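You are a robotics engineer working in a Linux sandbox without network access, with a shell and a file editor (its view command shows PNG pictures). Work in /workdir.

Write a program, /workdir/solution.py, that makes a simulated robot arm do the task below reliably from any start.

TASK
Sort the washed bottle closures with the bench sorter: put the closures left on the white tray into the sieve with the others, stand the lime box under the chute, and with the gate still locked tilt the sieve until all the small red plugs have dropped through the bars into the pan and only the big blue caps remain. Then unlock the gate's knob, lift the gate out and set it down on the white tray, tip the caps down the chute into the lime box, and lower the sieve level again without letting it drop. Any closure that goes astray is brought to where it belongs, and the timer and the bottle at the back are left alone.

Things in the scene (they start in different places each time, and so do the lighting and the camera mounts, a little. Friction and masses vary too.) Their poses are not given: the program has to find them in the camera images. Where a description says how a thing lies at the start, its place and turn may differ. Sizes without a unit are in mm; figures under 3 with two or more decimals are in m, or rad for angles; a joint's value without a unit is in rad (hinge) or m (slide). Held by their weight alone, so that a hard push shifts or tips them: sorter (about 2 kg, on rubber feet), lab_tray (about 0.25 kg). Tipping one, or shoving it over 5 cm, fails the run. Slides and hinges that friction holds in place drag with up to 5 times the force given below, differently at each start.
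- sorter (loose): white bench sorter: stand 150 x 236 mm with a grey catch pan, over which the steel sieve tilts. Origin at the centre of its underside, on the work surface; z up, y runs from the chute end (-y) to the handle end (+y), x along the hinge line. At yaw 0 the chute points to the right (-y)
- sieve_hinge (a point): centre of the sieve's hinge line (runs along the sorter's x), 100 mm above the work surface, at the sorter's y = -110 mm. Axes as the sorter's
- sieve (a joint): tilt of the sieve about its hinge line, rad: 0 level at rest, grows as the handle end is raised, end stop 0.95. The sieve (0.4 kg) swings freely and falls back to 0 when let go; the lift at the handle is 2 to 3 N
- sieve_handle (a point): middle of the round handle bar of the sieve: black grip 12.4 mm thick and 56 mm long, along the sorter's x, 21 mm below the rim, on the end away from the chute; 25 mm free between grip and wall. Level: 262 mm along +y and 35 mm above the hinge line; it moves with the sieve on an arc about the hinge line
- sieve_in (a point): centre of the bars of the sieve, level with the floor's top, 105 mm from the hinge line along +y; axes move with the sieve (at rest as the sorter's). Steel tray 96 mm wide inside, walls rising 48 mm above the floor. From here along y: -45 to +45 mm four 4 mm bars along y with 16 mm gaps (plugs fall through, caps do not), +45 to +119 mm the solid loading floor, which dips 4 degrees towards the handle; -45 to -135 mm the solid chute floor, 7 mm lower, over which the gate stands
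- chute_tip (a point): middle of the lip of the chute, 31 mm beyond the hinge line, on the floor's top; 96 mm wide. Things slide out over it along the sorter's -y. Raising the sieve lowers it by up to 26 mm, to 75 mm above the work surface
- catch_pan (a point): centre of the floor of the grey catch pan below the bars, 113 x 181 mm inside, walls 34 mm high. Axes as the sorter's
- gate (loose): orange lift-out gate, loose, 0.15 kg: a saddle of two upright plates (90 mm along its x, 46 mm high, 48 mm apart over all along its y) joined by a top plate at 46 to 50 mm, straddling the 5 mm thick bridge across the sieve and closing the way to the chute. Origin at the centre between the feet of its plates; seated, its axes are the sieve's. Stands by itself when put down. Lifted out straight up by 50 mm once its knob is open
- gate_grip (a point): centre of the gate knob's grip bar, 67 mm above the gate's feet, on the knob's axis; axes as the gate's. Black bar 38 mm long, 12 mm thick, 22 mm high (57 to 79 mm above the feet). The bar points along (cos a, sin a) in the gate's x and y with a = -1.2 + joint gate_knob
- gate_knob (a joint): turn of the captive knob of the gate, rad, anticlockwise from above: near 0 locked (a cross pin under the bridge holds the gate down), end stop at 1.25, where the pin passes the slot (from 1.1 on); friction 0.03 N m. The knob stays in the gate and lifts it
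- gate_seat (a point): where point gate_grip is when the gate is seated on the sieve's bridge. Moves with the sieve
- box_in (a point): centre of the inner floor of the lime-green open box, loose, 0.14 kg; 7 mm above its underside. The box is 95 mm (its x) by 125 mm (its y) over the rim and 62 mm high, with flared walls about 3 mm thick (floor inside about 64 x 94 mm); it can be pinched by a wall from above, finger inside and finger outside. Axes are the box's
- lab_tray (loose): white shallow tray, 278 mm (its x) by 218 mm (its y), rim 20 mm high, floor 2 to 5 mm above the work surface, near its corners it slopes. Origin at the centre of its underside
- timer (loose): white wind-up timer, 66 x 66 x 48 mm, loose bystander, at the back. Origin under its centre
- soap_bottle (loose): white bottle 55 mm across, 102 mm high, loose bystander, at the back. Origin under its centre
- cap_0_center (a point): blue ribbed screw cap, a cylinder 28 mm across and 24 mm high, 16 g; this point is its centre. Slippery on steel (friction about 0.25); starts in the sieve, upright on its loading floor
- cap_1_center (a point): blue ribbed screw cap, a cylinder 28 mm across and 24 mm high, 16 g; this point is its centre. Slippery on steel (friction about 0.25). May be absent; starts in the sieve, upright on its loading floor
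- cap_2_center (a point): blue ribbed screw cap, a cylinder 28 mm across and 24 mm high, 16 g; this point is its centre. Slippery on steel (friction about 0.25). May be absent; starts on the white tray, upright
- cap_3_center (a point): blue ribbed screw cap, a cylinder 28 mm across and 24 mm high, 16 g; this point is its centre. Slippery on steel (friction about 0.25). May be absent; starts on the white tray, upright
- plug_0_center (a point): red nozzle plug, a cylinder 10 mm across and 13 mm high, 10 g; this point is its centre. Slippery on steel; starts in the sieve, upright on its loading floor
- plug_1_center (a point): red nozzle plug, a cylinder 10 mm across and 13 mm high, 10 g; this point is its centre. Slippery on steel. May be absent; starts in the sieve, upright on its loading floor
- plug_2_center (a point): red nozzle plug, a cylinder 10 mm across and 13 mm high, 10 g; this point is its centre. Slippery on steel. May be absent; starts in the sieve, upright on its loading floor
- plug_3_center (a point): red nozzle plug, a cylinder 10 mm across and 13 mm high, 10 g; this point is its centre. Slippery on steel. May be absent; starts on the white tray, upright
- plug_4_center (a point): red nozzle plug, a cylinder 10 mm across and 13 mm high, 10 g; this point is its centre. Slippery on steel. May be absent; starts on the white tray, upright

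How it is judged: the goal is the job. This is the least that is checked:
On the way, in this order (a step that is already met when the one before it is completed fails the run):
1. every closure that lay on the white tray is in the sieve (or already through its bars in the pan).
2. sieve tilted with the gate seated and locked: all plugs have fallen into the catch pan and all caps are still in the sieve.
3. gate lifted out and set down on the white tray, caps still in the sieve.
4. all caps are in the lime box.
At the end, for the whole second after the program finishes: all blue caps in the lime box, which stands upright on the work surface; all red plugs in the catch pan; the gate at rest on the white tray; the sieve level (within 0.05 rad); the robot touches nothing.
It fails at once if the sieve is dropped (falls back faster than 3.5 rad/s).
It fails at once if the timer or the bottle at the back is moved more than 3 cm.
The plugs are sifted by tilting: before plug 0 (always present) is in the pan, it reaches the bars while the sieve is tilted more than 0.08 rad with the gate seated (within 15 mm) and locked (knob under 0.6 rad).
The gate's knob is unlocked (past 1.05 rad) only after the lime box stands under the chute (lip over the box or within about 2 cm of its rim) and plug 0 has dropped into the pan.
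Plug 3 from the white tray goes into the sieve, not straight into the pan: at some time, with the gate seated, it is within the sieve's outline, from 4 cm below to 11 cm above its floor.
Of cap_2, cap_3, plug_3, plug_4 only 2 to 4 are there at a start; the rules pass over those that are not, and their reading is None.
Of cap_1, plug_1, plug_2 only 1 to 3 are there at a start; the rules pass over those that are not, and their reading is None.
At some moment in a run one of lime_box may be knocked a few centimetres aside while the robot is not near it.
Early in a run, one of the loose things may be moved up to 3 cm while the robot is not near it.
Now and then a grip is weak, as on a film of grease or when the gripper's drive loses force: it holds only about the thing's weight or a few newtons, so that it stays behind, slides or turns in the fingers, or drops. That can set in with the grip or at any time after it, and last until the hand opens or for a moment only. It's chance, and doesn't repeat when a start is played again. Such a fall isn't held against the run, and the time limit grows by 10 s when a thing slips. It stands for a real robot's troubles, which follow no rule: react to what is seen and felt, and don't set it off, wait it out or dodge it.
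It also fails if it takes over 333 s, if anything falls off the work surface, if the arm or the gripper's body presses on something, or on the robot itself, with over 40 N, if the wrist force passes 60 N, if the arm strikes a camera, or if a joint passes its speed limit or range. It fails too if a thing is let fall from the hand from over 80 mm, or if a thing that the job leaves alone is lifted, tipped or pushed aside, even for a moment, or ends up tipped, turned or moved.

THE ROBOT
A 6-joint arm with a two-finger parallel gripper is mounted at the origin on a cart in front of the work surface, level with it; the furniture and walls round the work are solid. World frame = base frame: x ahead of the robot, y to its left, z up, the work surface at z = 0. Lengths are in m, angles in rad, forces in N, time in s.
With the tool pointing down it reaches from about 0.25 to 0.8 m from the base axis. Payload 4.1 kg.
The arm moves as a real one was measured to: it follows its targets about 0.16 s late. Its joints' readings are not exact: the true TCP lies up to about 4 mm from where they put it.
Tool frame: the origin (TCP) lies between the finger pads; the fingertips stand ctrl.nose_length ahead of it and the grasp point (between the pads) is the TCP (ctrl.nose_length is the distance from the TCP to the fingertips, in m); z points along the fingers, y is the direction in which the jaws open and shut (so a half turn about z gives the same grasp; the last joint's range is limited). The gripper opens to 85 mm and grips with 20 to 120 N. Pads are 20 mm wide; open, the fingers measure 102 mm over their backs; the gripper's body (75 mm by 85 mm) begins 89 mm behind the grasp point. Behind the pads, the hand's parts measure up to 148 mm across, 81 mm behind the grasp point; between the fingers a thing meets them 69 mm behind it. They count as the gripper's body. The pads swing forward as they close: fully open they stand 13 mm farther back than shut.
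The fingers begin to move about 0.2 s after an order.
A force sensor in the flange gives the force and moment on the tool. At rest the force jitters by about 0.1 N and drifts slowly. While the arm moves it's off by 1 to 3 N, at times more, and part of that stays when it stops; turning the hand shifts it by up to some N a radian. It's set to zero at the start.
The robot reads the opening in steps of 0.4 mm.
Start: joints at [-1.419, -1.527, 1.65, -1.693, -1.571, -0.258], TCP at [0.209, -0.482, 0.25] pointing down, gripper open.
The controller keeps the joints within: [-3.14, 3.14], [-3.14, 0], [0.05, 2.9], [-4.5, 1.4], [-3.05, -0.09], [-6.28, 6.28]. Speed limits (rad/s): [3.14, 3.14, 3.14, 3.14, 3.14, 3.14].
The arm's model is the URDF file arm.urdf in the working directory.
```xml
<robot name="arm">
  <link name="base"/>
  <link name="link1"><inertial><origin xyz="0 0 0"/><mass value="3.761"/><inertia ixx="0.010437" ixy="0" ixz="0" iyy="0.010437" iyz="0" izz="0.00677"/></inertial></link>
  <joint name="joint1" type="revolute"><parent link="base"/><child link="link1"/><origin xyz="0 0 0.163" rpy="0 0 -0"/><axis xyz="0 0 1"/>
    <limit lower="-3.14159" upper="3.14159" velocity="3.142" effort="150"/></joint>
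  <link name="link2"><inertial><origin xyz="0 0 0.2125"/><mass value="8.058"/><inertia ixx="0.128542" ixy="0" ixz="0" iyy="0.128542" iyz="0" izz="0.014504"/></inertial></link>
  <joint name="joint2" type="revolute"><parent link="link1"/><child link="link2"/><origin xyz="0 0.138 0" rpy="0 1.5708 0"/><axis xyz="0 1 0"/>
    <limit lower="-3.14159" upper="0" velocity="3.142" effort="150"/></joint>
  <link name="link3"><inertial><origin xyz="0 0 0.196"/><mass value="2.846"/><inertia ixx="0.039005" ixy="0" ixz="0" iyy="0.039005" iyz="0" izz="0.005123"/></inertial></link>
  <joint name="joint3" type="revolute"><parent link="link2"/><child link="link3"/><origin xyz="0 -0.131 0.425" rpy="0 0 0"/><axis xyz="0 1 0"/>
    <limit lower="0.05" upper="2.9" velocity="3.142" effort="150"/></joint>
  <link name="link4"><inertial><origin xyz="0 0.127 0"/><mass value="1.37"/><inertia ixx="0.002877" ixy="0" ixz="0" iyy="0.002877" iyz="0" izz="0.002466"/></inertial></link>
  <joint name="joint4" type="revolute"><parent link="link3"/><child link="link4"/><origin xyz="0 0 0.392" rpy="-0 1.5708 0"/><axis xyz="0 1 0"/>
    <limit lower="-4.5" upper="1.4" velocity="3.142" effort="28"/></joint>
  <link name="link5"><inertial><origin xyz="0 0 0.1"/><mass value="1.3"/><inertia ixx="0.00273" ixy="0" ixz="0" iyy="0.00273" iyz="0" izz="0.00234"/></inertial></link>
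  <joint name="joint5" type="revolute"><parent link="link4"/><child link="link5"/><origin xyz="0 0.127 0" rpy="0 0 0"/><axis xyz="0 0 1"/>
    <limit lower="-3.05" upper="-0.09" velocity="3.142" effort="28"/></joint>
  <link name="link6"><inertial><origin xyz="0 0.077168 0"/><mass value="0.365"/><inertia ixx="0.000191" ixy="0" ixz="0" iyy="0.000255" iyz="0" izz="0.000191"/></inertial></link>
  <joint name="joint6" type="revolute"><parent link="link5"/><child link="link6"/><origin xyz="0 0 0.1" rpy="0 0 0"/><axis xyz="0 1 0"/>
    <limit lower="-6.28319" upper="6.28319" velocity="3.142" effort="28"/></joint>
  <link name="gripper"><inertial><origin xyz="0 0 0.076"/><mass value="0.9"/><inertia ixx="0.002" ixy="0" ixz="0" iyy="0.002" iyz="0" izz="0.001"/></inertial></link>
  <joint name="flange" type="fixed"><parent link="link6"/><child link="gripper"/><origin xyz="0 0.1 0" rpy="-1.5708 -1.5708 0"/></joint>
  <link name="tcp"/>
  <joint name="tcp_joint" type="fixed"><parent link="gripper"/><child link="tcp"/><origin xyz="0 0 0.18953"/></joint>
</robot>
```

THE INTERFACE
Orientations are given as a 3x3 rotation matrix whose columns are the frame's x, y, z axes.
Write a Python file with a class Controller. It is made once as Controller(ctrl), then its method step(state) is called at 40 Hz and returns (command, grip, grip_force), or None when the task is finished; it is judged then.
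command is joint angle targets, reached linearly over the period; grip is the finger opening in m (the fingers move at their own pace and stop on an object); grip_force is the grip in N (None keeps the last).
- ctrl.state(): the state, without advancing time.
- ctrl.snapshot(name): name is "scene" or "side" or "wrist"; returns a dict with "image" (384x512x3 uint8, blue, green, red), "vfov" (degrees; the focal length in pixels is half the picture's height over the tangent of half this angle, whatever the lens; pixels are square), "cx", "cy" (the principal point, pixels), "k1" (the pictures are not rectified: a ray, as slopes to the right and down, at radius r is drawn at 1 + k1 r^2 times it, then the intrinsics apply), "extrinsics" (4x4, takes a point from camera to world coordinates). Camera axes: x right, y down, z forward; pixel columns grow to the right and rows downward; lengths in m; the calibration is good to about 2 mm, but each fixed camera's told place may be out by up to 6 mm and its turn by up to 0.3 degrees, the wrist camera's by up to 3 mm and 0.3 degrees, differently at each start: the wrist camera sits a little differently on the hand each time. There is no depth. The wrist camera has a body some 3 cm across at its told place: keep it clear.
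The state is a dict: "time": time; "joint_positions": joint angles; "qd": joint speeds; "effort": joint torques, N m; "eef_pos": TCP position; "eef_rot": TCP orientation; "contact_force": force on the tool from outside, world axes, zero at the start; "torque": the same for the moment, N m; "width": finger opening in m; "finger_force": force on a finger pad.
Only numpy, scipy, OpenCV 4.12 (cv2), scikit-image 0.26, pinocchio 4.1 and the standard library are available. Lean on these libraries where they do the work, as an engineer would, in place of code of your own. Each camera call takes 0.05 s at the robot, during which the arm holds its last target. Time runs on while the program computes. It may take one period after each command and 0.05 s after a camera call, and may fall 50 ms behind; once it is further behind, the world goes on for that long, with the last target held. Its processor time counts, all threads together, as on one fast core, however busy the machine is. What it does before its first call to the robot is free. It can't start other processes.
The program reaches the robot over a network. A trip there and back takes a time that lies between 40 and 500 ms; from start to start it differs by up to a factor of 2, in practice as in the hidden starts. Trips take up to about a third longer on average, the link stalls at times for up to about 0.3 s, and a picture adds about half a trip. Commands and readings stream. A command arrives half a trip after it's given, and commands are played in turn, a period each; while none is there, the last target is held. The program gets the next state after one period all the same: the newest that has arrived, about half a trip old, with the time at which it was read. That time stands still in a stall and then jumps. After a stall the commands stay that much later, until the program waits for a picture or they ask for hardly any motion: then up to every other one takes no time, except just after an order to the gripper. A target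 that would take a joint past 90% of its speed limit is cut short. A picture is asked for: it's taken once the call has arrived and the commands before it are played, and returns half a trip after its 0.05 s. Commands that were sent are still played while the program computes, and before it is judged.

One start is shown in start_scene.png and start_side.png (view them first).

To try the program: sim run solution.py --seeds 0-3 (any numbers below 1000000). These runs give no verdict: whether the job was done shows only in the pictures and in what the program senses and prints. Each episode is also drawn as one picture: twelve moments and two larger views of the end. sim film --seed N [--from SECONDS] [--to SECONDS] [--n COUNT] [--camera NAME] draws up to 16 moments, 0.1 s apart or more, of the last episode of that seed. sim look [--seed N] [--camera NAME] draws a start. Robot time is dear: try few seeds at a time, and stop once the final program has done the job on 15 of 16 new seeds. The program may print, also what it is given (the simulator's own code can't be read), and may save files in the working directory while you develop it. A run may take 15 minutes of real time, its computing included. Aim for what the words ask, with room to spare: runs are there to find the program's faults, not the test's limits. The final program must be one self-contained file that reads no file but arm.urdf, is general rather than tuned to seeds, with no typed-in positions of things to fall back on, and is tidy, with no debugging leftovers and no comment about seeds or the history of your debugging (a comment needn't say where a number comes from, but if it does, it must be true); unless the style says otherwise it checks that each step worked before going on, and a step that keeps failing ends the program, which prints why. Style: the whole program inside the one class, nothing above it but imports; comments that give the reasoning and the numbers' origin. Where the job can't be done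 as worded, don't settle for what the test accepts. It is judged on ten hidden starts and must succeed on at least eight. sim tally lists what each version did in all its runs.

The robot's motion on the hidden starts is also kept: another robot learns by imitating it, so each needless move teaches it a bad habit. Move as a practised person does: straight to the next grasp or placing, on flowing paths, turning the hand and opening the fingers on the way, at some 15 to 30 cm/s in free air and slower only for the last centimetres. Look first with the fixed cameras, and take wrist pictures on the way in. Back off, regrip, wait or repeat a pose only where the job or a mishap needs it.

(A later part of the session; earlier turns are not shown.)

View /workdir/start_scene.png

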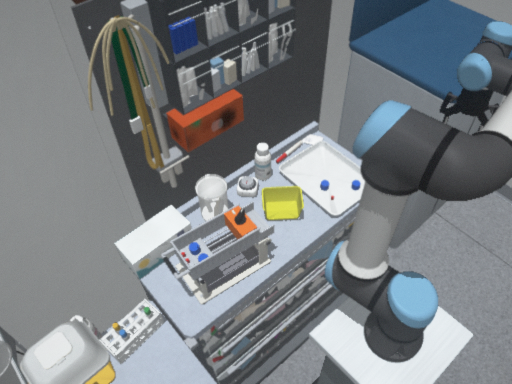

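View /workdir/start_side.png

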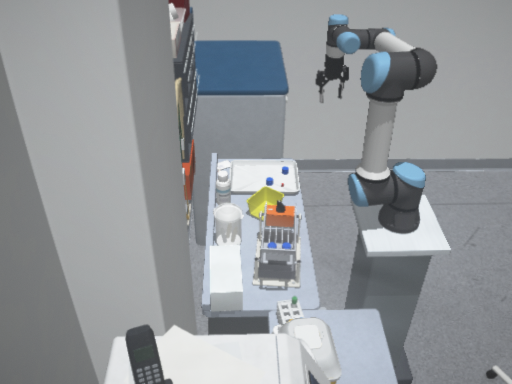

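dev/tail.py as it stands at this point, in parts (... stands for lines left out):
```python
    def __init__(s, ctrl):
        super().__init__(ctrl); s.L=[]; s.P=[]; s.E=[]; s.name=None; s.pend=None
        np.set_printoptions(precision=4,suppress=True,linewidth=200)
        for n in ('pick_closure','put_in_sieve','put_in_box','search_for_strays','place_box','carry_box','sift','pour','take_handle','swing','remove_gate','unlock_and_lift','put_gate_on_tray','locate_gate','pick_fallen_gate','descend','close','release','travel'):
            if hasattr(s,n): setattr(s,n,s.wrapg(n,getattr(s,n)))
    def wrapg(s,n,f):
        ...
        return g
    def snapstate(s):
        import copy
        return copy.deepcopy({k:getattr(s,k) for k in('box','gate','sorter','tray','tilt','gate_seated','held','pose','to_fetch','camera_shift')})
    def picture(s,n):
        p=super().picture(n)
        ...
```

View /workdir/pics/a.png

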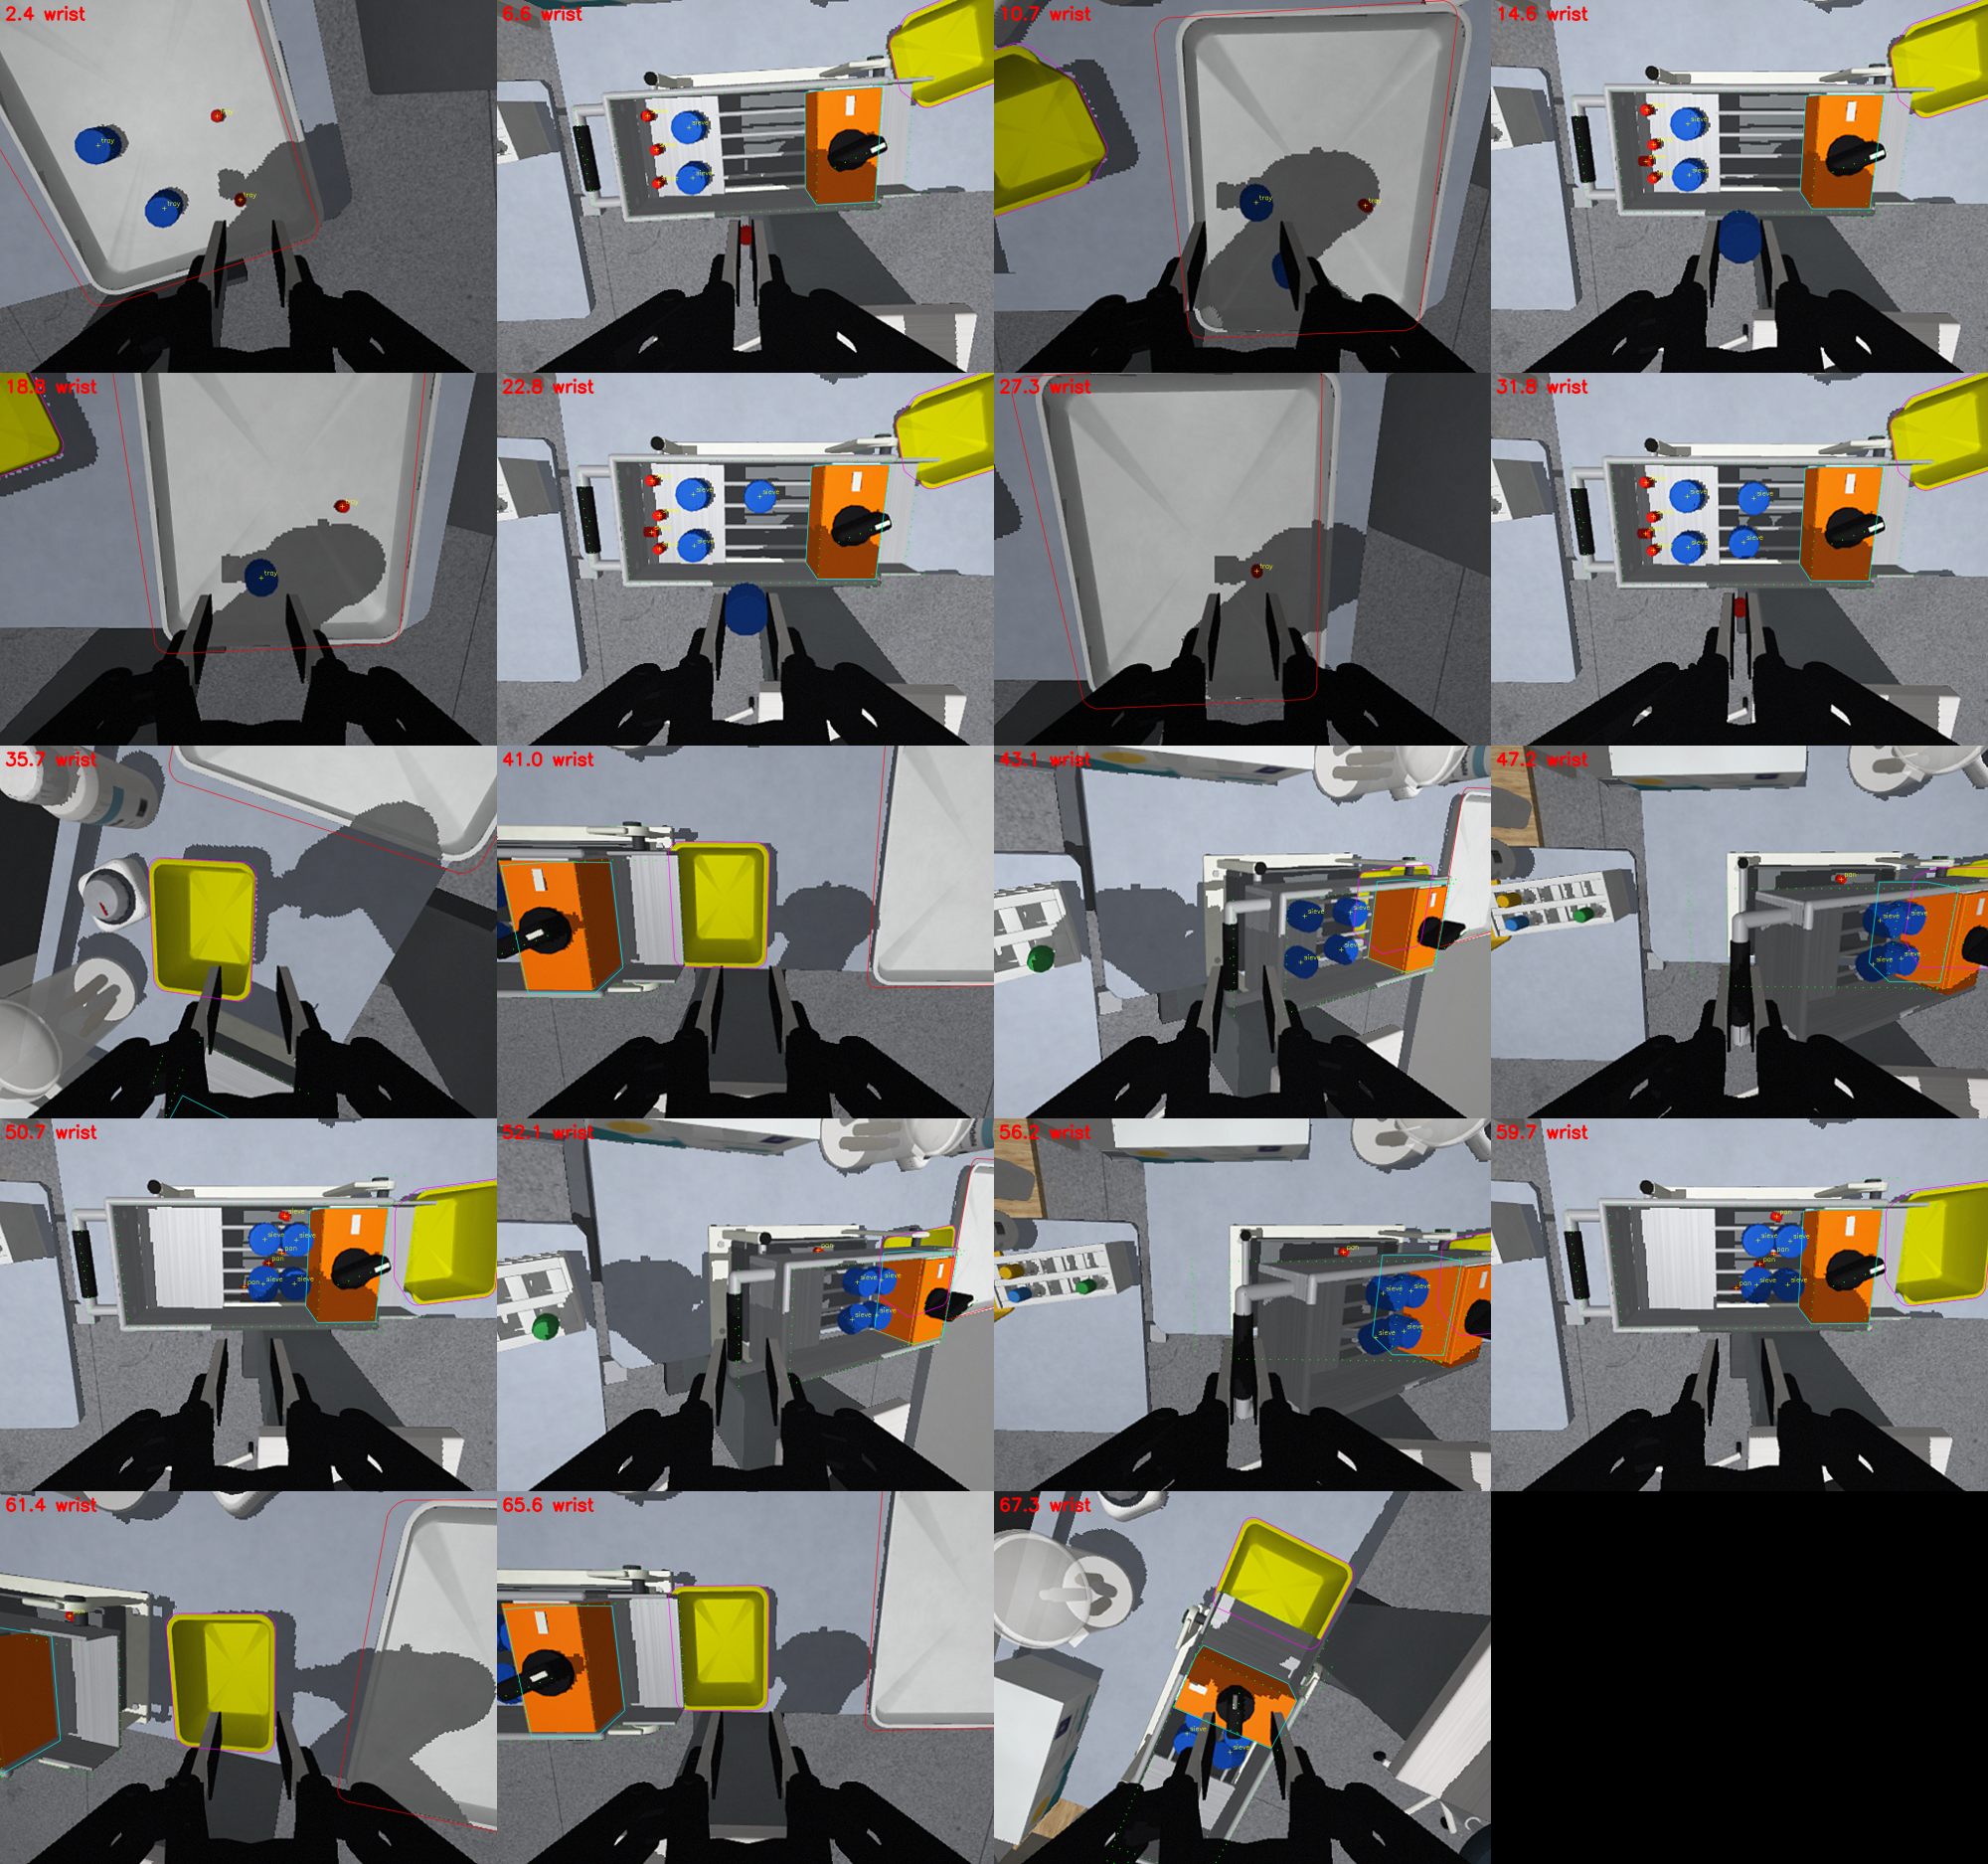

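```bash
cd /workdir; cat > dev/t6.py <<'E'
from show import *
L,P,E=load(0);ims=[];obs=[]
for t,n,pic,a,b in P:
    c=ctl(b);c.tilt=a['tilt']
    if n=='wrist' and (6<t<7 or 31<t<32 or 47<t<62):
        print(t,'tilt',c.tilt,'box',c.box_error())
        for p in c.blobs(pic,'plug',15):
            on,at=c.support(pic,p.mean(0),'plug',len(p));h=c.hit(pic,p.mean(0),.1145);d=(h-pic['at'])@pic['rot'][:,2]
            print('  ',on,p.mean(0),len(p),'%.2f'%(len(p)/(.01*pic['f']/d)**2),cv2.minAreaRect(p.astype(np.float32))[1])
        if 50<t<53: obs.append((pic,c.blobs(pic,'plug',15)[0].mean(0)))
        if 50<t<51 or 47<t<48: ims.append(cv2.resize(pic['image'][60:240,220:460],None,fx=4,fy=4,interpolation=cv2.INTER_CUBIC))
at,m=c.cross([o[0] for o in obs],[o[1] for o in obs]);print(at,m,c.local(c.sorter,at))
cv2.imwrite('pics/a.png',np.hstack(ims))
E
python dev/t6.py
```

View /workdir/pics/a.png

```text
6.5667 tilt 0.0 box (np.float64(0.08389875738657014), np.float64(-0.040514223599346436), np.float64(-1.2570193624631516))
   None [256.455  241.8468] 222 2.10 (19.0, 11.0)
   sieve [154.8621 118.9034] 145 1.10 (11.507928848266602, 14.302711486816406)
   sieve [163.7615 153.8   ] 130 1.05 (10.435516357421875, 14.23024845123291)
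   sieve [166.031  187.7132] 129 1.11 (10.60660171508789, 13.435027122497559)
31.8167 tilt 0.0 box (np.float64(0.08401060963652797), np.float64(-0.041330139392806844), np.float64(-1.2501598437885733))
   None [256.278 241.278] 223 2.11 (20.0, 11.0)
   sieve [158.503 165.006] 167 1.38 (10.0, 16.0)
   sieve [159.3566 112.5455] 143 1.08 (15.0, 11.0)
   sieve [166.553  147.9924] 132 1.06 (10.435514450073242, 13.914020538330078)
   sieve [166.5191 182.1832] 131 1.11 (10.60660171508789, 13.435027122497559)
47.2417 tilt 0.52 box (np.float64(-0.0031684358420481108), np.float64(0.006013131368260885), np.float64(-0.00639725520506329))
   pan [360.1034 137.1264] 87 0.86 (11.067971229553223, 8.22192096710205)
50.7 tilt 0.0 box (np.float64(0.00793492180466368), np.float64(-0.03219069225979215), np.float64(0.11324357944928676))
   sieve [293.066  100.1132] 106 0.78 (12.074766159057617, 8.944271087646484)
   pan [276.3485 148.6212] 66 0.53 (7.0, 11.0)
   pan [289.8182 138.3182] 22 0.17 (7.0, 3.0)
   pan [251.1905 173.0476] 21 0.17 (3.0, 7.0)
52.15 tilt 0.0 box (np.float64(0.007552035078029697), np.float64(-0.030579840299301678), np.float64(0.10699586619220858))
   pan [330.3023 135.0698] 43 0.36 (4.0, 10.0)
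56.1833 tilt 0.52 box (np.float64(0.007552035078029697), np.float64(-0.030579840299301678), np.float64(0.10699586619220858))
   pan [359.8046 137.1149] 87 0.86 (10.733125686645508, 8.497058868408203)
59.7083 tilt 0.0 box (np.float64(0.00847442491631068), np.float64(-0.03244740590758796), np.float64(0.11789559828788088))
   pan [293.5686 100.9314] 102 0.75 (11.627553939819336, 8.9442720413208)
   pan [276.697  149.5152] 66 0.52 (7.0, 11.0)
   pan [252.2941 174.0294] 34 0.28 (4.0, 9.0)
   pan [290.875  139.0417] 24 0.19 (2.0, 8.0)
61.4333 tilt 0.0 box (np.float64(0.012329156947234462), np.float64(-0.03840355793001361), np.float64(0.12491634789284367))
   pan [ 71.4583 128.3472] 72 0.36 (10.0, 8.0)
[0.4721 0.1408 0.0106] 0.00022109766815164874 [ 0.0406  0.08   -0.0894]
```

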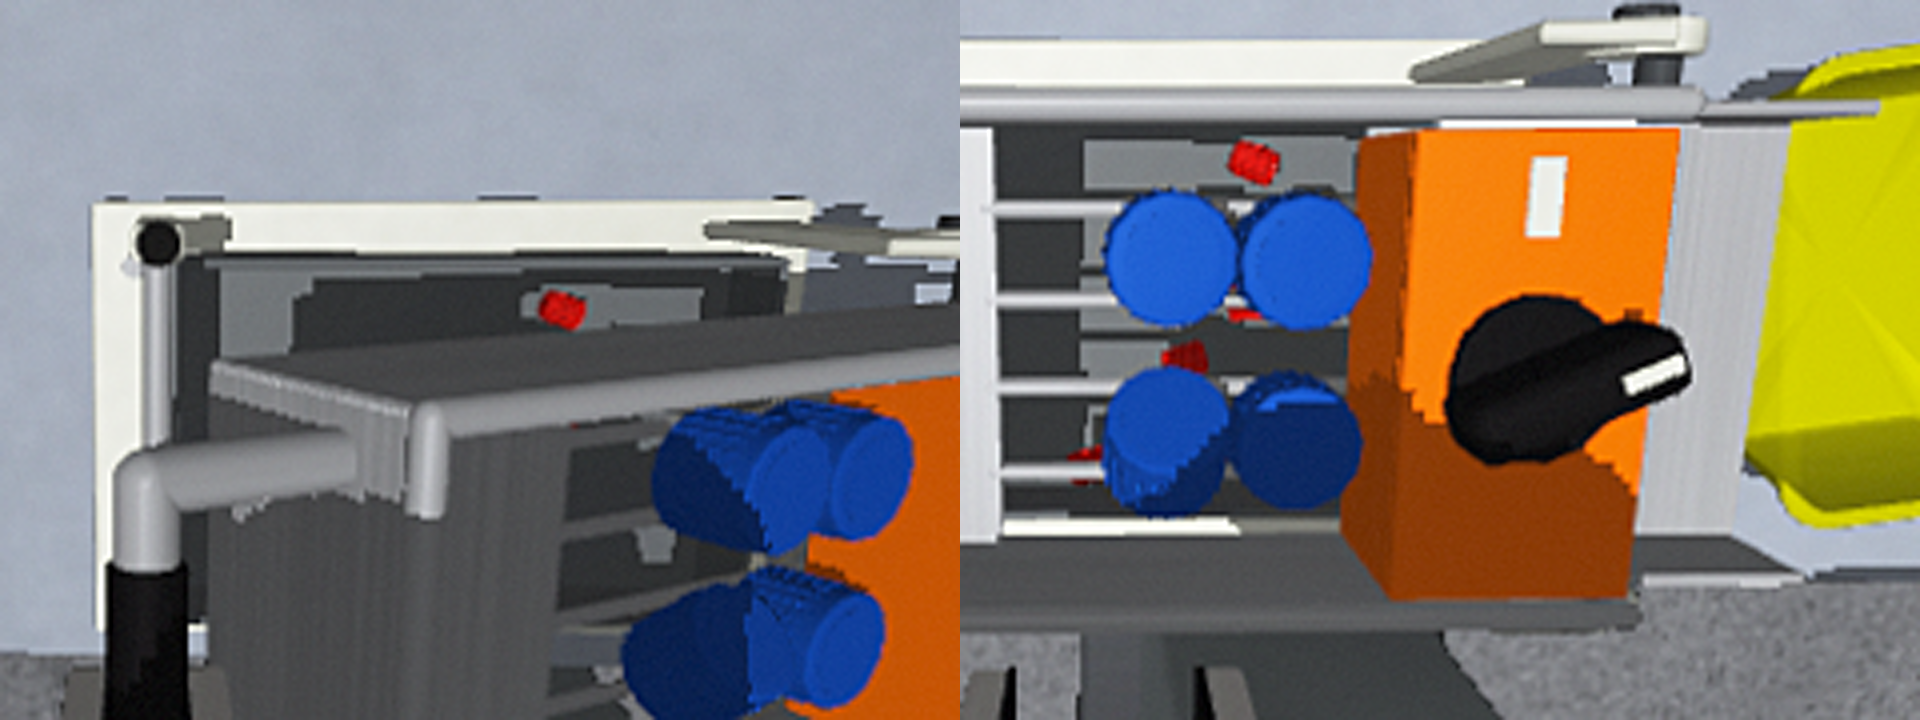

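```bash
cd /workdir; cat > dev/ed.py <<'E'
s=open('/workdir/solution.py').read()
def rep(a,b):
    global s
    assert s.count(a)==1,(s.count(a),a)
    s=s.replace(a,b)
def between(a,b,new):
    global s
    i=s.index(a);j=s.index(b,i);s=s[:i]+new+s[j:]
def save(): open('/workdir/solution.py','w').write(s)
E
cat > dev/e1.py <<'E'
from ed import *
between('    def fetch_closures','    def put_in_box','''    def fetch_closures(self):
        """Bring each known misplaced closure to the sieve or, once the gate is out, a cap
        to the box."""
        failures = 0
        while self.to_fetch:
            if failures > 2 * self.TRIES:
                raise self.GaveUp("a closure can't be picked up and carried")
            item = min(self.to_fetch, key=lambda c: np.linalg.norm(c["at"] - self.pose[:3]))
            grip = yield from self.pick_closure(item, failures)
            if grip is None:
                failures += 1
                continue
            to_box = item["kind"] == "cap" and not self.gate_seated
            put = self.put_in_box if to_box else self.put_in_sieve
            if not (yield from put(item["kind"], grip)):
                failures += 1
                print("A", item["kind"], "slipped out of the fingers; looking for it.")
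                yield from self.search_for_strays()

    def pick_closure(self, item, failures):
        """Grip a closure. Returns the TCP's height above its underside, or None."""
        kind = item["kind"]
        grasp, self.opening, _ = self.plan_pick(item, failures)
        above = grasp + [0, 0, 0.065, 0, 0, 0]
        above[2] = max(above[2], self.skyline(grasp[None, :2])[0] + 0.035)
        yield from self.travel(above)
        pic = self.picture("wrist")
        if item["on"] != "tray":
            self.update_box([pic])
        seen = [c for c in self.note(pic) if c["kind"] == kind and self.misplaced(c)
                and np.linalg.norm((c["at"] - item["at"])[:2]) < 0.05]
        self.forget(item)
        if not seen:
            return None
        item = min(seen, key=lambda c: np.linalg.norm(c["at"] - item["at"]))
        grasp, opening, clearance = self.plan_pick(item, failures)
        if clearance < 0:
            print("The fingers don't fit round a", kind, "that lies on the", item["on"])
            self.out_of_reach.append(item)
            self.forget(item)
            return None
        self.opening = opening
        if not (yield from self.descend(grasp)):
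            return None
        diameter, height = self.SIZE[kind]
        if not (yield from self.close(20.0, diameter / 2, np.hypot(diameter, height))):
            yield from self.release(opening)
            return None
        self.forget(item)
        return grasp[2] - (item["at"][2] - height / 2)

    def put_in_sieve(self, kind, grip):
        """Carry the closure in hand to a free place in the sieve. False if it was lost."""
        if not (yield from self.travel(self.sieve_view())):
            return False
        pic = self.picture("wrist")
        self.update_sorter(pic)
        self.update_box([pic])
        if kind == "cap":
            grip = max(grip, self.cap_hang(pic) - 0.001)
        place, opening = self.plan_place(kind, grip, self.note(pic))
        yield from self.descend(place, clear_z=self.HINGE_Z + self.RIM + grip + 0.012)
        if self.lost():
            return False
        yield from self.release(opening)
        return True

''')
rep('''        self.routine = self.job()''','''        self.out_of_reach = []  # and those of them that the fingers can't get at
        self.routine = self.job()''')
rep('''        print("Done: caps''','''        if self.out_of_reach:
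            raise self.GaveUp("the rest is done, but a stray closure is out of the fingers' reach")
        print("Done: caps''')
between('    def box_in_place','    def carry_box','''    def box_in_place(self):
        """True if the box is under the whole lip and reaches 65 mm or more beyond it."""
        x, y, turn = self.box_error()
        return abs(x) < 0.012 and -0.009 < y < 0.016 and abs(turn) < 0.14

    def place_box(self):
        """Pinch the box by a long wall and stand it under the chute, long side to the lip."""
        for _ in range(self.TRIES + 1):
            if self.box_in_place():
                return
            self.opening = 0.036
            yield from self.travel(self.backed_off(self.plan_box_grip()[0], 0.085))
            if not self.update_box([self.picture("wrist")]):
                self.refind_box()
                continue
            if self.box_in_place():
                return
            grasp, wall_yaw = self.plan_box_grip()
            if not (yield from self.descend(grasp)):
                continue
            if (yield from self.close(40.0, 0.0007, 0.014)):
                yield from self.carry_box(grasp, wall_yaw)
            yield from self.release(0.030)
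            yield from self.check_box()
        if not self.box_in_place():
            raise self.GaveUp("the box can't be stood under the chute")

    def check_box(self):
        """Look at the box and round it from above, a pose on the way to the handle."""
        yield from self.travel(self.box_view())
        pic = self.picture("wrist")
        if not self.update_box([pic]):
            self.refind_box()
        self.note(pic)

    def refind_box(self):
        box = self.find([self.picture("scene"), self.picture("side")], "box")
        if box is None:
            raise self.GaveUp("the box isn't standing anywhere in view")
        self.box = box

''')
between('    def sift','    def take_handle','''    def sift(self):
        """Tilt with the gate locked until no plug is left in the sieve or astray."""
        for _ in range(self.TRIES):
            grasp = yield from self.take_handle()
            yield from self.tilt_until_free_of("plug", grasp)
            left = [c for c in (yield from self.check_sieve(0.13)) if c["kind"] == "plug"]
            if left and all(c["on"] == "bars" for c in left):
                # Two plugs together in the pan look like one on the bars, but from further
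                # along they seem to have moved.
                again = [c for c in (yield from self.check_sieve(0.08)) if c["kind"] == "plug"]
                left = [c for c in left
                        if any(np.linalg.norm(c["at"] - d["at"]) < 0.004 for d in again)]
            if not left and not self.to_fetch:
                return
            yield from self.fetch_closures()
        raise self.GaveUp("a plug stays in the sieve")

    def pour(self):
        """Tip the caps into the box, then put right whatever went astray."""
        for _ in range(self.TRIES + 1):
            yield from self.place_box()
            # From the handle the wrist camera can't see the box, so the scene camera
            # watches that it isn't knocked aside before the caps come.
            before = self.fit([self.picture("scene")], "box", self.box)
            grasp = yield from self.take_handle()
            after = self.fit([self.picture("scene")], "box", self.box)
            if before is not None and after is not None \\
                    and np.linalg.norm(after[:2] - before[:2]) > 0.012:
                print("The box was knocked aside.")
                self.box = after
                yield from self.release(0.028)
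                yield from self.check_box()
                continue
            yield from self.tilt_until_free_of("cap", grasp)
            left = yield from self.check_sieve(0.10)
            self.note(self.picture("scene"))
            left = [c for c in left if c["kind"] == "cap" or c["on"] == "floor"]
            left += [c for c in self.to_fetch if c["kind"] == "plug"]
            yield from self.fetch_closures()
            if not left:
                return
            yield from self.check_box()
        raise self.GaveUp("a closure stays in the sieve")

    def check_sieve(self, y):
        """Look down into the level sieve and return the closures in it."""
        yield from self.travel(self.sieve_view(y))
        pic = self.picture("wrist")
        if self.gate_seated:
            self.update_sorter(pic)
        self.update_box([pic])
        return [c for c in self.note(pic) if c["on"] in self.IN_SIEVE]

    def tilt_until_free_of(self, kind, grasp):
        """Tilt until no closure of this kind is seen in the sieve, lower it and let go."""
        # Sliding starts at about atan(0.25) + the floor's 4 degree dip = 0.31 rad. Passing
        # that slowly keeps the closures slow; each further try goes steeper.
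        for top in (0.55, 0.68, 0.80):
            if not (yield from self.swing(grasp, [(0.16, 0.45), (0.42, 0.2), (top, 0.3)])):
                break
            yield from self.wait(0.3)
            seen = self.closures(self.picture("wrist"))
            if not any(c["kind"] == kind and c["on"] in self.IN_SIEVE for c in seen):
                break
            if top < 0.80:
                yield from self.swing(grasp, [(0.12, 0.5)])
        if not self.lost():
            # 0.004 rad is 1 mm short of the rests, so the hand doesn't press on them.
            yield from self.swing(grasp, [(0.07, 0.5), (0.004, 0.15)])
        if self.lost():
            print("The handle slipped out of the fingers.")
        self.tilt = 0.0
        yield from self.release(0.028)

''')
rep('''            self.update_box([pic])
            if not self.update_handle(pic):''','''            if not self.update_handle(pic):''')
rep('self.close(25.0, 0.009, 0.017)','self.close(25.0, 0.006, 0.017)')
between('    def remove_gate','    # ------------------------------------------------------------------ grasp planning','''    def remove_gate(self):
        """Unlock the knob, lift the gate out and stand it on the tray."""
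        for _ in range(2 * self.TRIES):
            if self.gate_seated:
                yield from self.place_box()
                yield from self.unlock_and_lift()
            else:
                yield from self.pick_fallen_gate()
            if self.gate_seated:
                continue
            if self.held is not None:
                yield from self.put_gate_on_tray()
            yield from self.check_box()
            centre = self.spot([self.picture("scene"), self.picture("side")], "gate")
            if centre is None:
                raise self.GaveUp("the gate is nowhere to be seen")
            self.gate[:3] = centre - [0, 0, 0.025]
            # Within the rim by the gate's half length, and not propped up on something.
            if np.all(abs(self.local(self.tray, centre)) < [0.094, 0.066, 0.055]):
                return
        raise self.GaveUp("the gate can't be brought to the tray")

    def unlock_and_lift(self):
        """Turn the knob and draw the gate out of its seat."""
        self.opening = 0.036
        self.gate = np.r_[self.world(self.sorter, self.SEAT), self.sorter[3]]
        yield from self.travel(self.backed_off(self.plan_knob_grip(self.knob), 0.04))
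        pic = self.picture("wrist")
        seen = self.fit([pic], "gate", self.gate, height_spread=0.004)
        if seen is None or abs(seen[2] - self.gate[2]) > 0.007:
            self.gate_seated = False
            return
        self.gate = np.r_[seen[:2], self.gate[2], seen[3]]
        self.update_box([pic])
        if not self.box_in_place():
            return
        self.knob = self.knob_direction(pic)
        grasp = self.plan_knob_grip(self.knob)
        if not (yield from self.descend(grasp)):
            return
        if (yield from self.close(45.0, 0.005, 0.016)):
            # The pin passes from 1.1 rad to the stop at 1.25. At 1.19 the bar points
            # 0.01 rad short of the sieve's x.
            self.knob = -0.01
            unlocked = np.r_[grasp[:5], self.sorter[3] + self.knob]
            yield from self.move([(unlocked, 1.2 * self.LEVER)])
            yield from self.settle()
            # A pin that caught would lift the free sieve with some 11 N, so the first
            # millimetres are slow and watched. The feet clear the bridge after 50 mm.
            up = np.array([0, 0, 1.0, 0, 0, 0])
            legs = [(unlocked + 0.007 * up, 0.015), (unlocked + 0.058 * up, 0.1)]
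            if (yield from self.move(legs, limit=9.0)):
                self.gate_seated = False
                self.gate_hang, self.gate_by_knob = grasp[2] - self.gate[2], True
                return
            if not self.lost():
                yield from self.move([(unlocked + 0.001 * up, 0.04)])
        print("The gate didn't come out.")
        yield from self.release(0.036)

    def put_gate_on_tray(self):
        """Carry the gate over the middle of the tray and set it down there."""
        yaw = self.nearest_yaw(self.tray[3], self.pose[5])
        place = np.r_[self.tray[:2], self.TRAY_FLOOR + self.gate_hang + 0.003, 0, 0, yaw]
        if (yield from self.travel(place + [0, 0, 0.035, 0, 0, 0], hang=self.gate_hang)):
            if self.gate_by_knob:
                # It may have slid down the fingers; measure how far below them it hangs.
                pic = self.picture("wrist")
                hung = np.r_[pic["hand"][:2], pic["hand"][2] - self.gate_hang, yaw]
                seen = self.fit([pic], "gate", hung, height_spread=0.05)
                place[2] += 0.015 if seen is None else np.clip(hung[2] - seen[2], 0, 0.03)
            yield from self.descend(place)
        if self.lost():
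            print("The gate slipped out of the fingers.")
        yield from self.release(min(self.held + 0.024, 0.085))

    def pick_fallen_gate(self):
        """Find how a dropped gate lies, from two sides, and pick it up again."""
        self.opening = 0.07
        centre, pics = self.gate[:3] + [0, 0, 0.025], []
        for side in (-1, 1):
            view = np.r_[centre + [-0.05, side * 0.04, 0.15], 0, 0, 0]
            view[2] = max(view[2], self.skyline(view[None, :2])[0] + 0.05)
            yield from self.travel(view)
            pics.append(self.picture("wrist"))
        self.update_box(pics)
        lie = self.fit_fallen_gate(pics, centre)
        if lie is None:
            return
        centre, axes = lie
        feet = centre - 0.025 * axes[:, 2]
        if axes[2, 2] > 0.99 and np.linalg.norm(self.local(self.sorter, feet) - self.SEAT) < 0.006:
            self.gate_seated = True
            return
        plan = self.plan_fallen_gate_grip(centre, axes)
        if plan is None:
            raise self.GaveUp("the gate has fallen where the fingers can't get round it")
        grasp, thickness = plan
        self.opening = thickness + 0.018
        yield from self.travel(self.backed_off(grasp, 0.05))
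        if not (yield from self.descend(grasp)):
            return
        if not (yield from self.close(50.0, thickness - 0.008, thickness + 0.008)):
            yield from self.release(thickness + 0.02)
            return
        corners = (self.shape("gate") - [0, 0, 0.025]) @ axes.T
        corners = centre + np.vstack([corners, 0.054 * axes[:, 2]])     # and the knob's top
        self.gate_hang = ((corners - grasp[:3]) @ self.rotation(grasp)[:, 2]).max() + 0.004
        self.gate_by_knob = False
        yield from self.move([(self.backed_off(grasp, 0.06), 0.1)])

''')
rep('''        self.tilt = 0.0
        self.held = None ''','''        self.knob = -1.2        # direction of the knob's bar on the gate; this is locked
        self.gate_hang, self.gate_by_knob = 0.0, True   # how the carried gate is held
        self.tilt = 0.0
        self.held = None ''')
rep('''    SIZE = {''','''    IN_SIEVE = ("floor", "bars", "chute")
    SIZE = {''')
between('    def plan_pick','    def plan_place','''    def obstacles(self):
        """Points on the sorter, the tray's rim and, at three heights, the box's flared walls."""
        walls = [self.rim_points(self.box, 0.047 + 0.012 * h, 0.032 + 0.012 * h, 0.007 + 0.055 * h)
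                 for h in (0.2, 0.6, 1)]
        return np.vstack([self.sorter_points(), *walls,
                          self.rim_points(self.box, 0.0625, 0.0475, 0.062),
                          self.rim_points(self.tray, 0.128, 0.098, 0.020),
                          self.rim_points(self.tray, 0.139, 0.109, 0.020)])

    def plan_pick(self, item, failures):
        """Grasp, opening and clearance for a closure: clear of its neighbours, with little
        turning and, only where it is tight, a narrow opening or the pads off centre."""
        diameter, height = self.SIZE[item["kind"]]
        # Tips 3 mm above the floor for a plug; lower after a mishap, as it may lie on its side.
        air = 0.007 if item["kind"] == "cap" else 0.003 if failures == 0 else 0.0015
        centre = item["at"] + [0, 0, air + self.tip(diameter) - height / 2]
        others = [c for c in self.to_fetch if np.linalg.norm(c["at"] - item["at"]) > diameter / 2]
        points = np.vstack([self.closure_points(others), self.obstacles()])
        points = points[np.argsort(np.linalg.norm(points[:, :2] - centre[:2], axis=1))[:150]]
        yaws, shifts = np.array([(yaw, shift) for yaw in np.arange(-9, 7) * np.pi / 12
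                                 for shift in (0, -0.006, 0.006)]).T
        poses = np.array([np.r_[centre + shift * self.turn_z(yaw)[:, 0], 0, 0, yaw]
                          for yaw, shift in zip(yaws, shifts)])
        effort = 0.0008 * abs(yaws - self.pose[5]) + 0.0010 * abs(yaws - self.sorter[3])
        effort += 0.5 * abs(shifts)
        options = []
        for play in (0.020, 0.012):
            free = self.clearance(poses, diameter + play, points)
            score = np.minimum(free, 0.008) + 3 * np.minimum(free, 0.001) + 0.3 * play - effort
            i = score.argmax()
            options.append((score[i], poses[i], diameter + play, free[i]))
        return max(options, key=lambda option: option[0])[1:]

''')
rep('''there = [c for c in closures if c["on"] == "sieve"]''','''there = [c for c in closures if c["on"] in self.IN_SIEVE]''')
rep('''    def sieve_view(self''','''    def plan_fallen_gate_grip(self, centre, axes):
        """A grasp and the thickness gripped: the knob if it faces up, else across the body
        to one side of the knob. None if the hand would hit something."""
        down = np.array([0, 0, -1.0])
        options = []        # (point on top, approach, direction of the jaws, depth, thickness)
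        if axes[2, 2] > 0.75:
            options.append((centre + 0.054 * axes[:, 2], -axes[:, 2], axes[:, 1], 0.017, 0.012))
        for jaws in (axes[:, 1], axes[:, 2]):
            if abs(jaws[2]) < 0.65:
                approach = down + jaws[2] * jaws
                approach /= np.linalg.norm(approach)
                for shift in (-0.029, 0.029):
                    top = centre + shift * axes[:, 0] - 0.024 * approach
                    options.append((top, approach, jaws, 0.020, 0.049))
        points, best = self.obstacles(), (0.0, None)
        for top, approach, jaws, depth, thickness in options:
            lean = np.cross(down, approach)
            lean *= np.arccos(min(-approach[2], 1)) / (np.linalg.norm(lean) + 1e-9)
            along = pin.exp3(-lean) @ np.cross(jaws, approach)
            yaw = self.nearest_yaw(np.arctan2(along[1], along[0]), -0.3)
            grasp = np.r_[top + (depth - self.tip(thickness)) * approach, lean[:2], yaw]
            free = min(self.clearance(grasp[None], thickness + 0.018, points)[0], 0.006)
            score = free * (2 - np.linalg.norm(lean) + 5 * top[2])
            if score > best[0]:
                best = (score, (grasp, thickness))
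        return best[1]

    def sieve_view(self''')
rep('''        return {"image": shot["image"], "hsv": cv2.cvtColor(shot["image"], cv2.COLOR_BGR2HSV),
                "f": shot["image"].shape[0] / 2 / np.tan(np.radians(shot["vfov"]) / 2),
                "centre": np.array([shot["cx"], shot["cy"]]), "k1": shot["k1"], "rot": rot,
                "at": at + rot @ self.camera_shift * (name == "wrist"), "wrist": name == "wrist"}
''','''        pic = {"image": shot["image"], "hsv": cv2.cvtColor(shot["image"], cv2.COLOR_BGR2HSV),
               "f": shot["image"].shape[0] / 2 / np.tan(np.radians(shot["vfov"]) / 2),
               "centre": np.array([shot["cx"], shot["cy"]]), "k1": shot["k1"],
               "rot": rot, "at": at, "wrist": name == "wrist"}
        if pic["wrist"]:
            # The arm lags its target, so the TCP is worked out from the camera's pose.
            pic["hand"] = at + rot @ self.tcp_in_camera
            pic["at"] = at + rot @ self.camera_shift
        return pic
''')
rep('''        self.camera_shift = np.zeros(3)
''','''        self.camera_shift, self.tcp_in_camera = np.zeros(3), np.zeros(3)
''')
rep('''        self.camera_shift = shift.clip(-4, 4) / 1000
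''','''        self.camera_shift = shift.clip(-4, 4) / 1000
        self.tcp_in_camera = (at - pic["at"]) @ pic["rot"]
        pic["at"] = pic["at"] + pic["rot"] @ self.camera_shift
''')
between('    def fit(self','    def cross','''    def match(self, pics, what, centre, cloud, starts, prior):
        """Find the parameters that put the hull of cloud(parameters) on a thing's outline.

        Outline points inside the hull count little: something may be hiding it there.
        Returns None if most of the outline stays unexplained.
        """
        views = [(pic, self.outline(pic, what, centre)) for pic in pics]
        views = [(pic, points * pic["f"]) for pic, points in views if len(points) > 25]
        if not views:
            return None

        def distances(x):
            # Contour pixels' centres lie about 0.4 px inside the true edge.
            model = cloud(x)
            return np.concatenate([self.outside(points, self.slopes_of(pic, model) * pic["f"])
                                   for pic, points in views]) + 0.4

        def misfit(x):
            d = distances(x)
            cost = np.where(d > 0, 2 * (np.sqrt(1 + d * d) - 1), np.log1p(d * d))
            return np.r_[np.sign(d) * np.sqrt(cost), prior * x]

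        # The solver's difference steps are relative, so no parameter starts at exactly 0.
        best = min((least_squares(misfit, np.add(start, 0.1), method="lm", x_scale=1.0,
                                  ftol=1e-3, diff_step=1e-3, max_nfev=150)
                    for start in starts), key=lambda result: result.cost)
        tolerance = 1.2 if len(views) == 1 else 2.2
        return best.x if np.mean(abs(distances(best.x)) < tolerance) > 0.55 else None

    def fit(self, pics, what, guess, turns=(0,), height_spread=0.001):
        """The pose of the upright box or gate near a guess, or None."""
        shape, units = self.shape(what), np.array([0.001, 0.001, 0.001, 0.02])
        x = self.match(pics, what, guess[:3] + [0, 0, 0.03],
                       lambda x: self.world(guess + x * units, shape),
                       [[0, 0, 0, turn / units[3]] for turn in turns],
                       np.array([0, 0, 0.003 / height_spread, 0]))
        return None if x is None else guess + x * units

    def fit_fallen_gate(self, pics, guess):
        """The centre and axes of the gate's body however it lies, or None."""
        shape = self.shape("gate") - [0, 0, 0.025]

        def lie(x):
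            return guess + x[:3] / 1000, pin.rpy.rpyToMatrix(0.02 * x[3:])

        starts = [np.array([0, 0, 0, roll, pitch, yaw]) / 0.02 for yaw in (0, 1.05, 2.1)
                  for roll, pitch in ((0, 0), (0.8, 0), (0, 0.7), (0, -0.7))]
        x = self.match(pics, "gate", guess, lambda x: lie(x)[0] + shape @ lie(x)[1].T,
                       starts, np.zeros(6))
        if x is None:
            return None
        centre, axes = lie(x)

        # The body's section is nearly square, so the black knob tells which face is its top.
        def lightness(turned):
            bar = centre + np.array([[a, 0, z] for a in (-0.012, 0, 0.012)
                                     for z in (0.036, 0.048)]) @ turned.T
            return np.mean([self.sample(pic, pic["hsv"][..., 2], bar[None]) for pic in pics])

        quarters = [axes @ pin.exp3(np.array([k * np.pi / 2, 0, 0])) for k in range(4)]
        axes = min(quarters, key=lightness)
        if lightness(axes) > 70:    # no knob in sight: it is underneath
            axes = min(quarters, key=lambda turned: turned[2, 2])
        return centre, axes

''')
between('    def find(self','    def find_tray','''    def spot(self, pics, what):
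        """Roughly where both fixed pictures put the box or the gate, within the arm's reach."""
        for a in self.blobs(pics[0], what, 40)[:4]:
            for b in self.blobs(pics[1], what, 40)[:4]:
                at, miss = self.cross(pics, [a.mean(0), b.mean(0)])
                if miss < 0.04 and -0.02 < at[2] < 0.22 and np.hypot(*at[:2]) < 0.72:
                    return at
        return None

    def find(self, pics, what):
        """The pose of the standing box or the seated gate from both fixed pictures, or None."""
        at = self.spot(pics, what)
        if at is None:
            return None
        z = 0.0 if what == "box" else self.HINGE_Z + self.SEAT[2]
        return self.fit(pics, what, np.r_[at[:2], z, 0], (0, -1.05, 1.05))

''')
between('    def update_gate','    def update_sorter','')
rep('''        self.gate[2] = self.HINGE_Z + self.SEAT[2]
        if not self.update_gate(pic):
            return
''','''        seat = np.r_[self.world(self.sorter, self.SEAT), self.sorter[3]]
        gate = self.fit([pic], "gate", seat)
        if gate is None or np.linalg.norm(gate[:2] - seat[:2]) > 0.01:
            gate = self.fit([pic], "gate", seat if gate is None else gate, (0, -0.3, 0.3))
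        if gate is None:
            return
        self.gate = gate
''')
rep('''    def closures(self, pic):''','''    def cap_hang(self, pic):
        """How far below the TCP the cap in hand reaches; it may have slid down the pads."""
        rot = self.rotation(self.pose)
        hand = self.project(pic, pic["hand"] + 0.015 * rot[:, 2])
        for patch in self.blobs(pic, "cap", 600):
            if np.linalg.norm(patch.mean(0) - hand) < 25:
                # Its centre is where the ray meets the plane through the pads' middles.
                ray, eye = self.ray(pic, patch.mean(0)) @ rot, (pic["at"] - pic["hand"]) @ rot
                return min(eye[2] - eye[0] * ray[2] / ray[0] + 0.012, 0.042)
        return 0.0

    def closures(self, pic):''')
rep('partly_hidden = on in ("sieve", "chute", "box", "pan")','partly_hidden = on in self.IN_SIEVE + ("box", "pan")')
rep('("sieve", self.floor_height(0.19)','("floor", self.floor_height(0.19)')
rep('''                # A plug seen through the bars looks too small to be lying on them.
''','''                # In pictures a plug in the sieve covers 1.05 or more of its diameter squared,
                # and one seen through the bars 0.8 or less.
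''')
rep('area < 0.75 * (diameter','area < 0.95 * (diameter')
rep('return "sieve" if name == "bars" else name, self.sorter','return name, self.sorter')
rep('''        if np.all(abs(self.local(self.sorter, at)[:2] - [0, 0.105]) < [0.075, 0.118]):
            return "pan", at
''','''        x, y, _ = self.local(self.sorter, at)
        if abs(x) < 0.075 and -0.008 < y < 0.228:
            return "pan" if abs(x) < 0.06 else "stand", at
''')
rep('if pic["wrist"] and self.outside(at[None, :2], work[:, :2])[0] < 0:','if self.outside(at[None, :2], work[:, :2])[0] < 0:')
between('    def note(self','    def forget','''    def misplaced(self, closure):
        if any(np.linalg.norm(closure["at"] - c["at"]) < 0.015 for c in self.out_of_reach):
            return False
        if closure["kind"] == "cap" and not self.gate_seated:
            return closure["on"] not in self.IN_SIEVE + ("box", "pan")
        return closure["on"] not in ("floor", "bars", "pan")

    def note(self, pic):
        """Bring the list of misplaced closures up to date; returns all closures seen."""
        seen = self.closures(pic)
        if pic["wrist"]:
            if self.held is not None:
                hand = self.project(pic, pic["hand"] - [0, 0, 0.015])
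                seen = [c for c in seen if np.linalg.norm(self.project(pic, c["at"]) - hand) > 28]
            seen = [c for c in seen if np.linalg.norm(c["at"][:2] - pic["at"][:2]) < 0.3]
            # What should be in plain view, above the fingers in the picture, is seen anew.
            for old in list(self.to_fetch):
                u, v = self.project(pic, old["at"])
                if 20 < u < 492 and 20 < v < 215 \\
                        and np.linalg.norm(old["at"][:2] - pic["at"][:2]) < 0.18:
                    self.forget(old)
        else:
            # From afar, red specks off the tray are as likely to be clutter as plugs.
            seen = [c for c in seen if c["on"] == "tray" or c["on"] == "bench"
                    and c["kind"] == "cap" and not self.gate_seated]
        earlier = list(self.to_fetch)
        for c in filter(self.misplaced, seen):
            for old in earlier:
                if old["kind"] == c["kind"] and np.linalg.norm(old["at"] - c["at"]) < 0.025:
                    self.forget(old)
            self.to_fetch.append(c)
        return seen

''')
save()
E
python dev/e1.py && sed -i "s/'locate_gate',/'check_box','check_sieve',/; s/'camera_shift')/'camera_shift','tcp_in_camera')/" dev/tail.py && cat >> dev/tail.py <<'E'
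    def cap_hang(s,pic):
        r=super().cap_hang(pic);s.E.append((s.state['time'],'cap_hang','%.4f'%r));return r
E
python dev/off.py | head -5 | cut -c1-150; bash dev/run.sh 1-3
```

```text
data/p2_11210.pkl 0.15101866600000013 [-0.0001  0.0011 -0.0005] [0.4906 0.1387 0.1    0.0885] [ 0.4558 -0.0035 -0.0002  1.0267] [ 0.4802 -0.2626  0.  
data/p2_11658.pkl 0.15516506000000008 [-0.0007  0.0021  0.0017] [ 0.4351  0.0302  0.1    -0.0786] [ 0.4985 -0.0589  0.0001  0.4713] [ 0.4855 -0.2935  
data/p2_11859.pkl 0.1284605219999999 [-0.0001  0.0001  0.0017] [0.4483 0.1342 0.1    0.0275] [ 0.4718 -0.0286  0.0006  0.3237] [ 0.4808 -0.2888  0.   
data/p2_12815.pkl 0.134305216 [-0.0004 -0.0015 -0.0009] [ 0.4671  0.093   0.1    -0.022 ] [ 0.4436 -0.0393 -0.0005  0.1196] [ 0.4837 -0.2492  0.     -
data/p1_0.pkl 0.13033966100000005 [-0.0009 -0.0013  0.0004] [ 0.4278  0.0585  0.1    -0.042 ] [ 0.5139 -0.0419 -0.0007  1.9048] [ 0.475  -0.2682  0.  
seed 1: ran (72.45 s, 0.05 s of it while the program computed)
  peaks (forces smoothed over 0.04 s; joint_speed as a share of its limit): {'wrist_N': 7.46, 'joint_speed': 0.42}
  printed:
    LOG r107314
    Giving up: a plug stays in the sieve
seed 2: ran (57.98 s, 0.05 s of it while the program computed)
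  peaks (forces smoothed over 0.04 s; joint_speed as a share of its limit): {'wrist_N': 6.65, 'joint_speed': 0.39}
  printed:
    LOG r128150
    Done: caps in the box, plugs in the pan, gate on the tray, sieve level.
seed 3: ran (80.63 s, 0.07 s of it while the program computed)
  peaks (forces smoothed over 0.04 s; joint_speed as a share of its limit): {'wrist_N': 6.41, 'joint_speed': 0.54}
  printed:
    LOG r118597
    Done: caps in the box, plugs in the pan, gate on the tray, sieve level.
seed 1 drawn, picture: /workdir/pics/film_15_1.png
seed 2 drawn, picture: /workdir/pics/film_15_2.png
seed 3 drawn, picture: /workdir/pics/film_15_3.png
3 run
```

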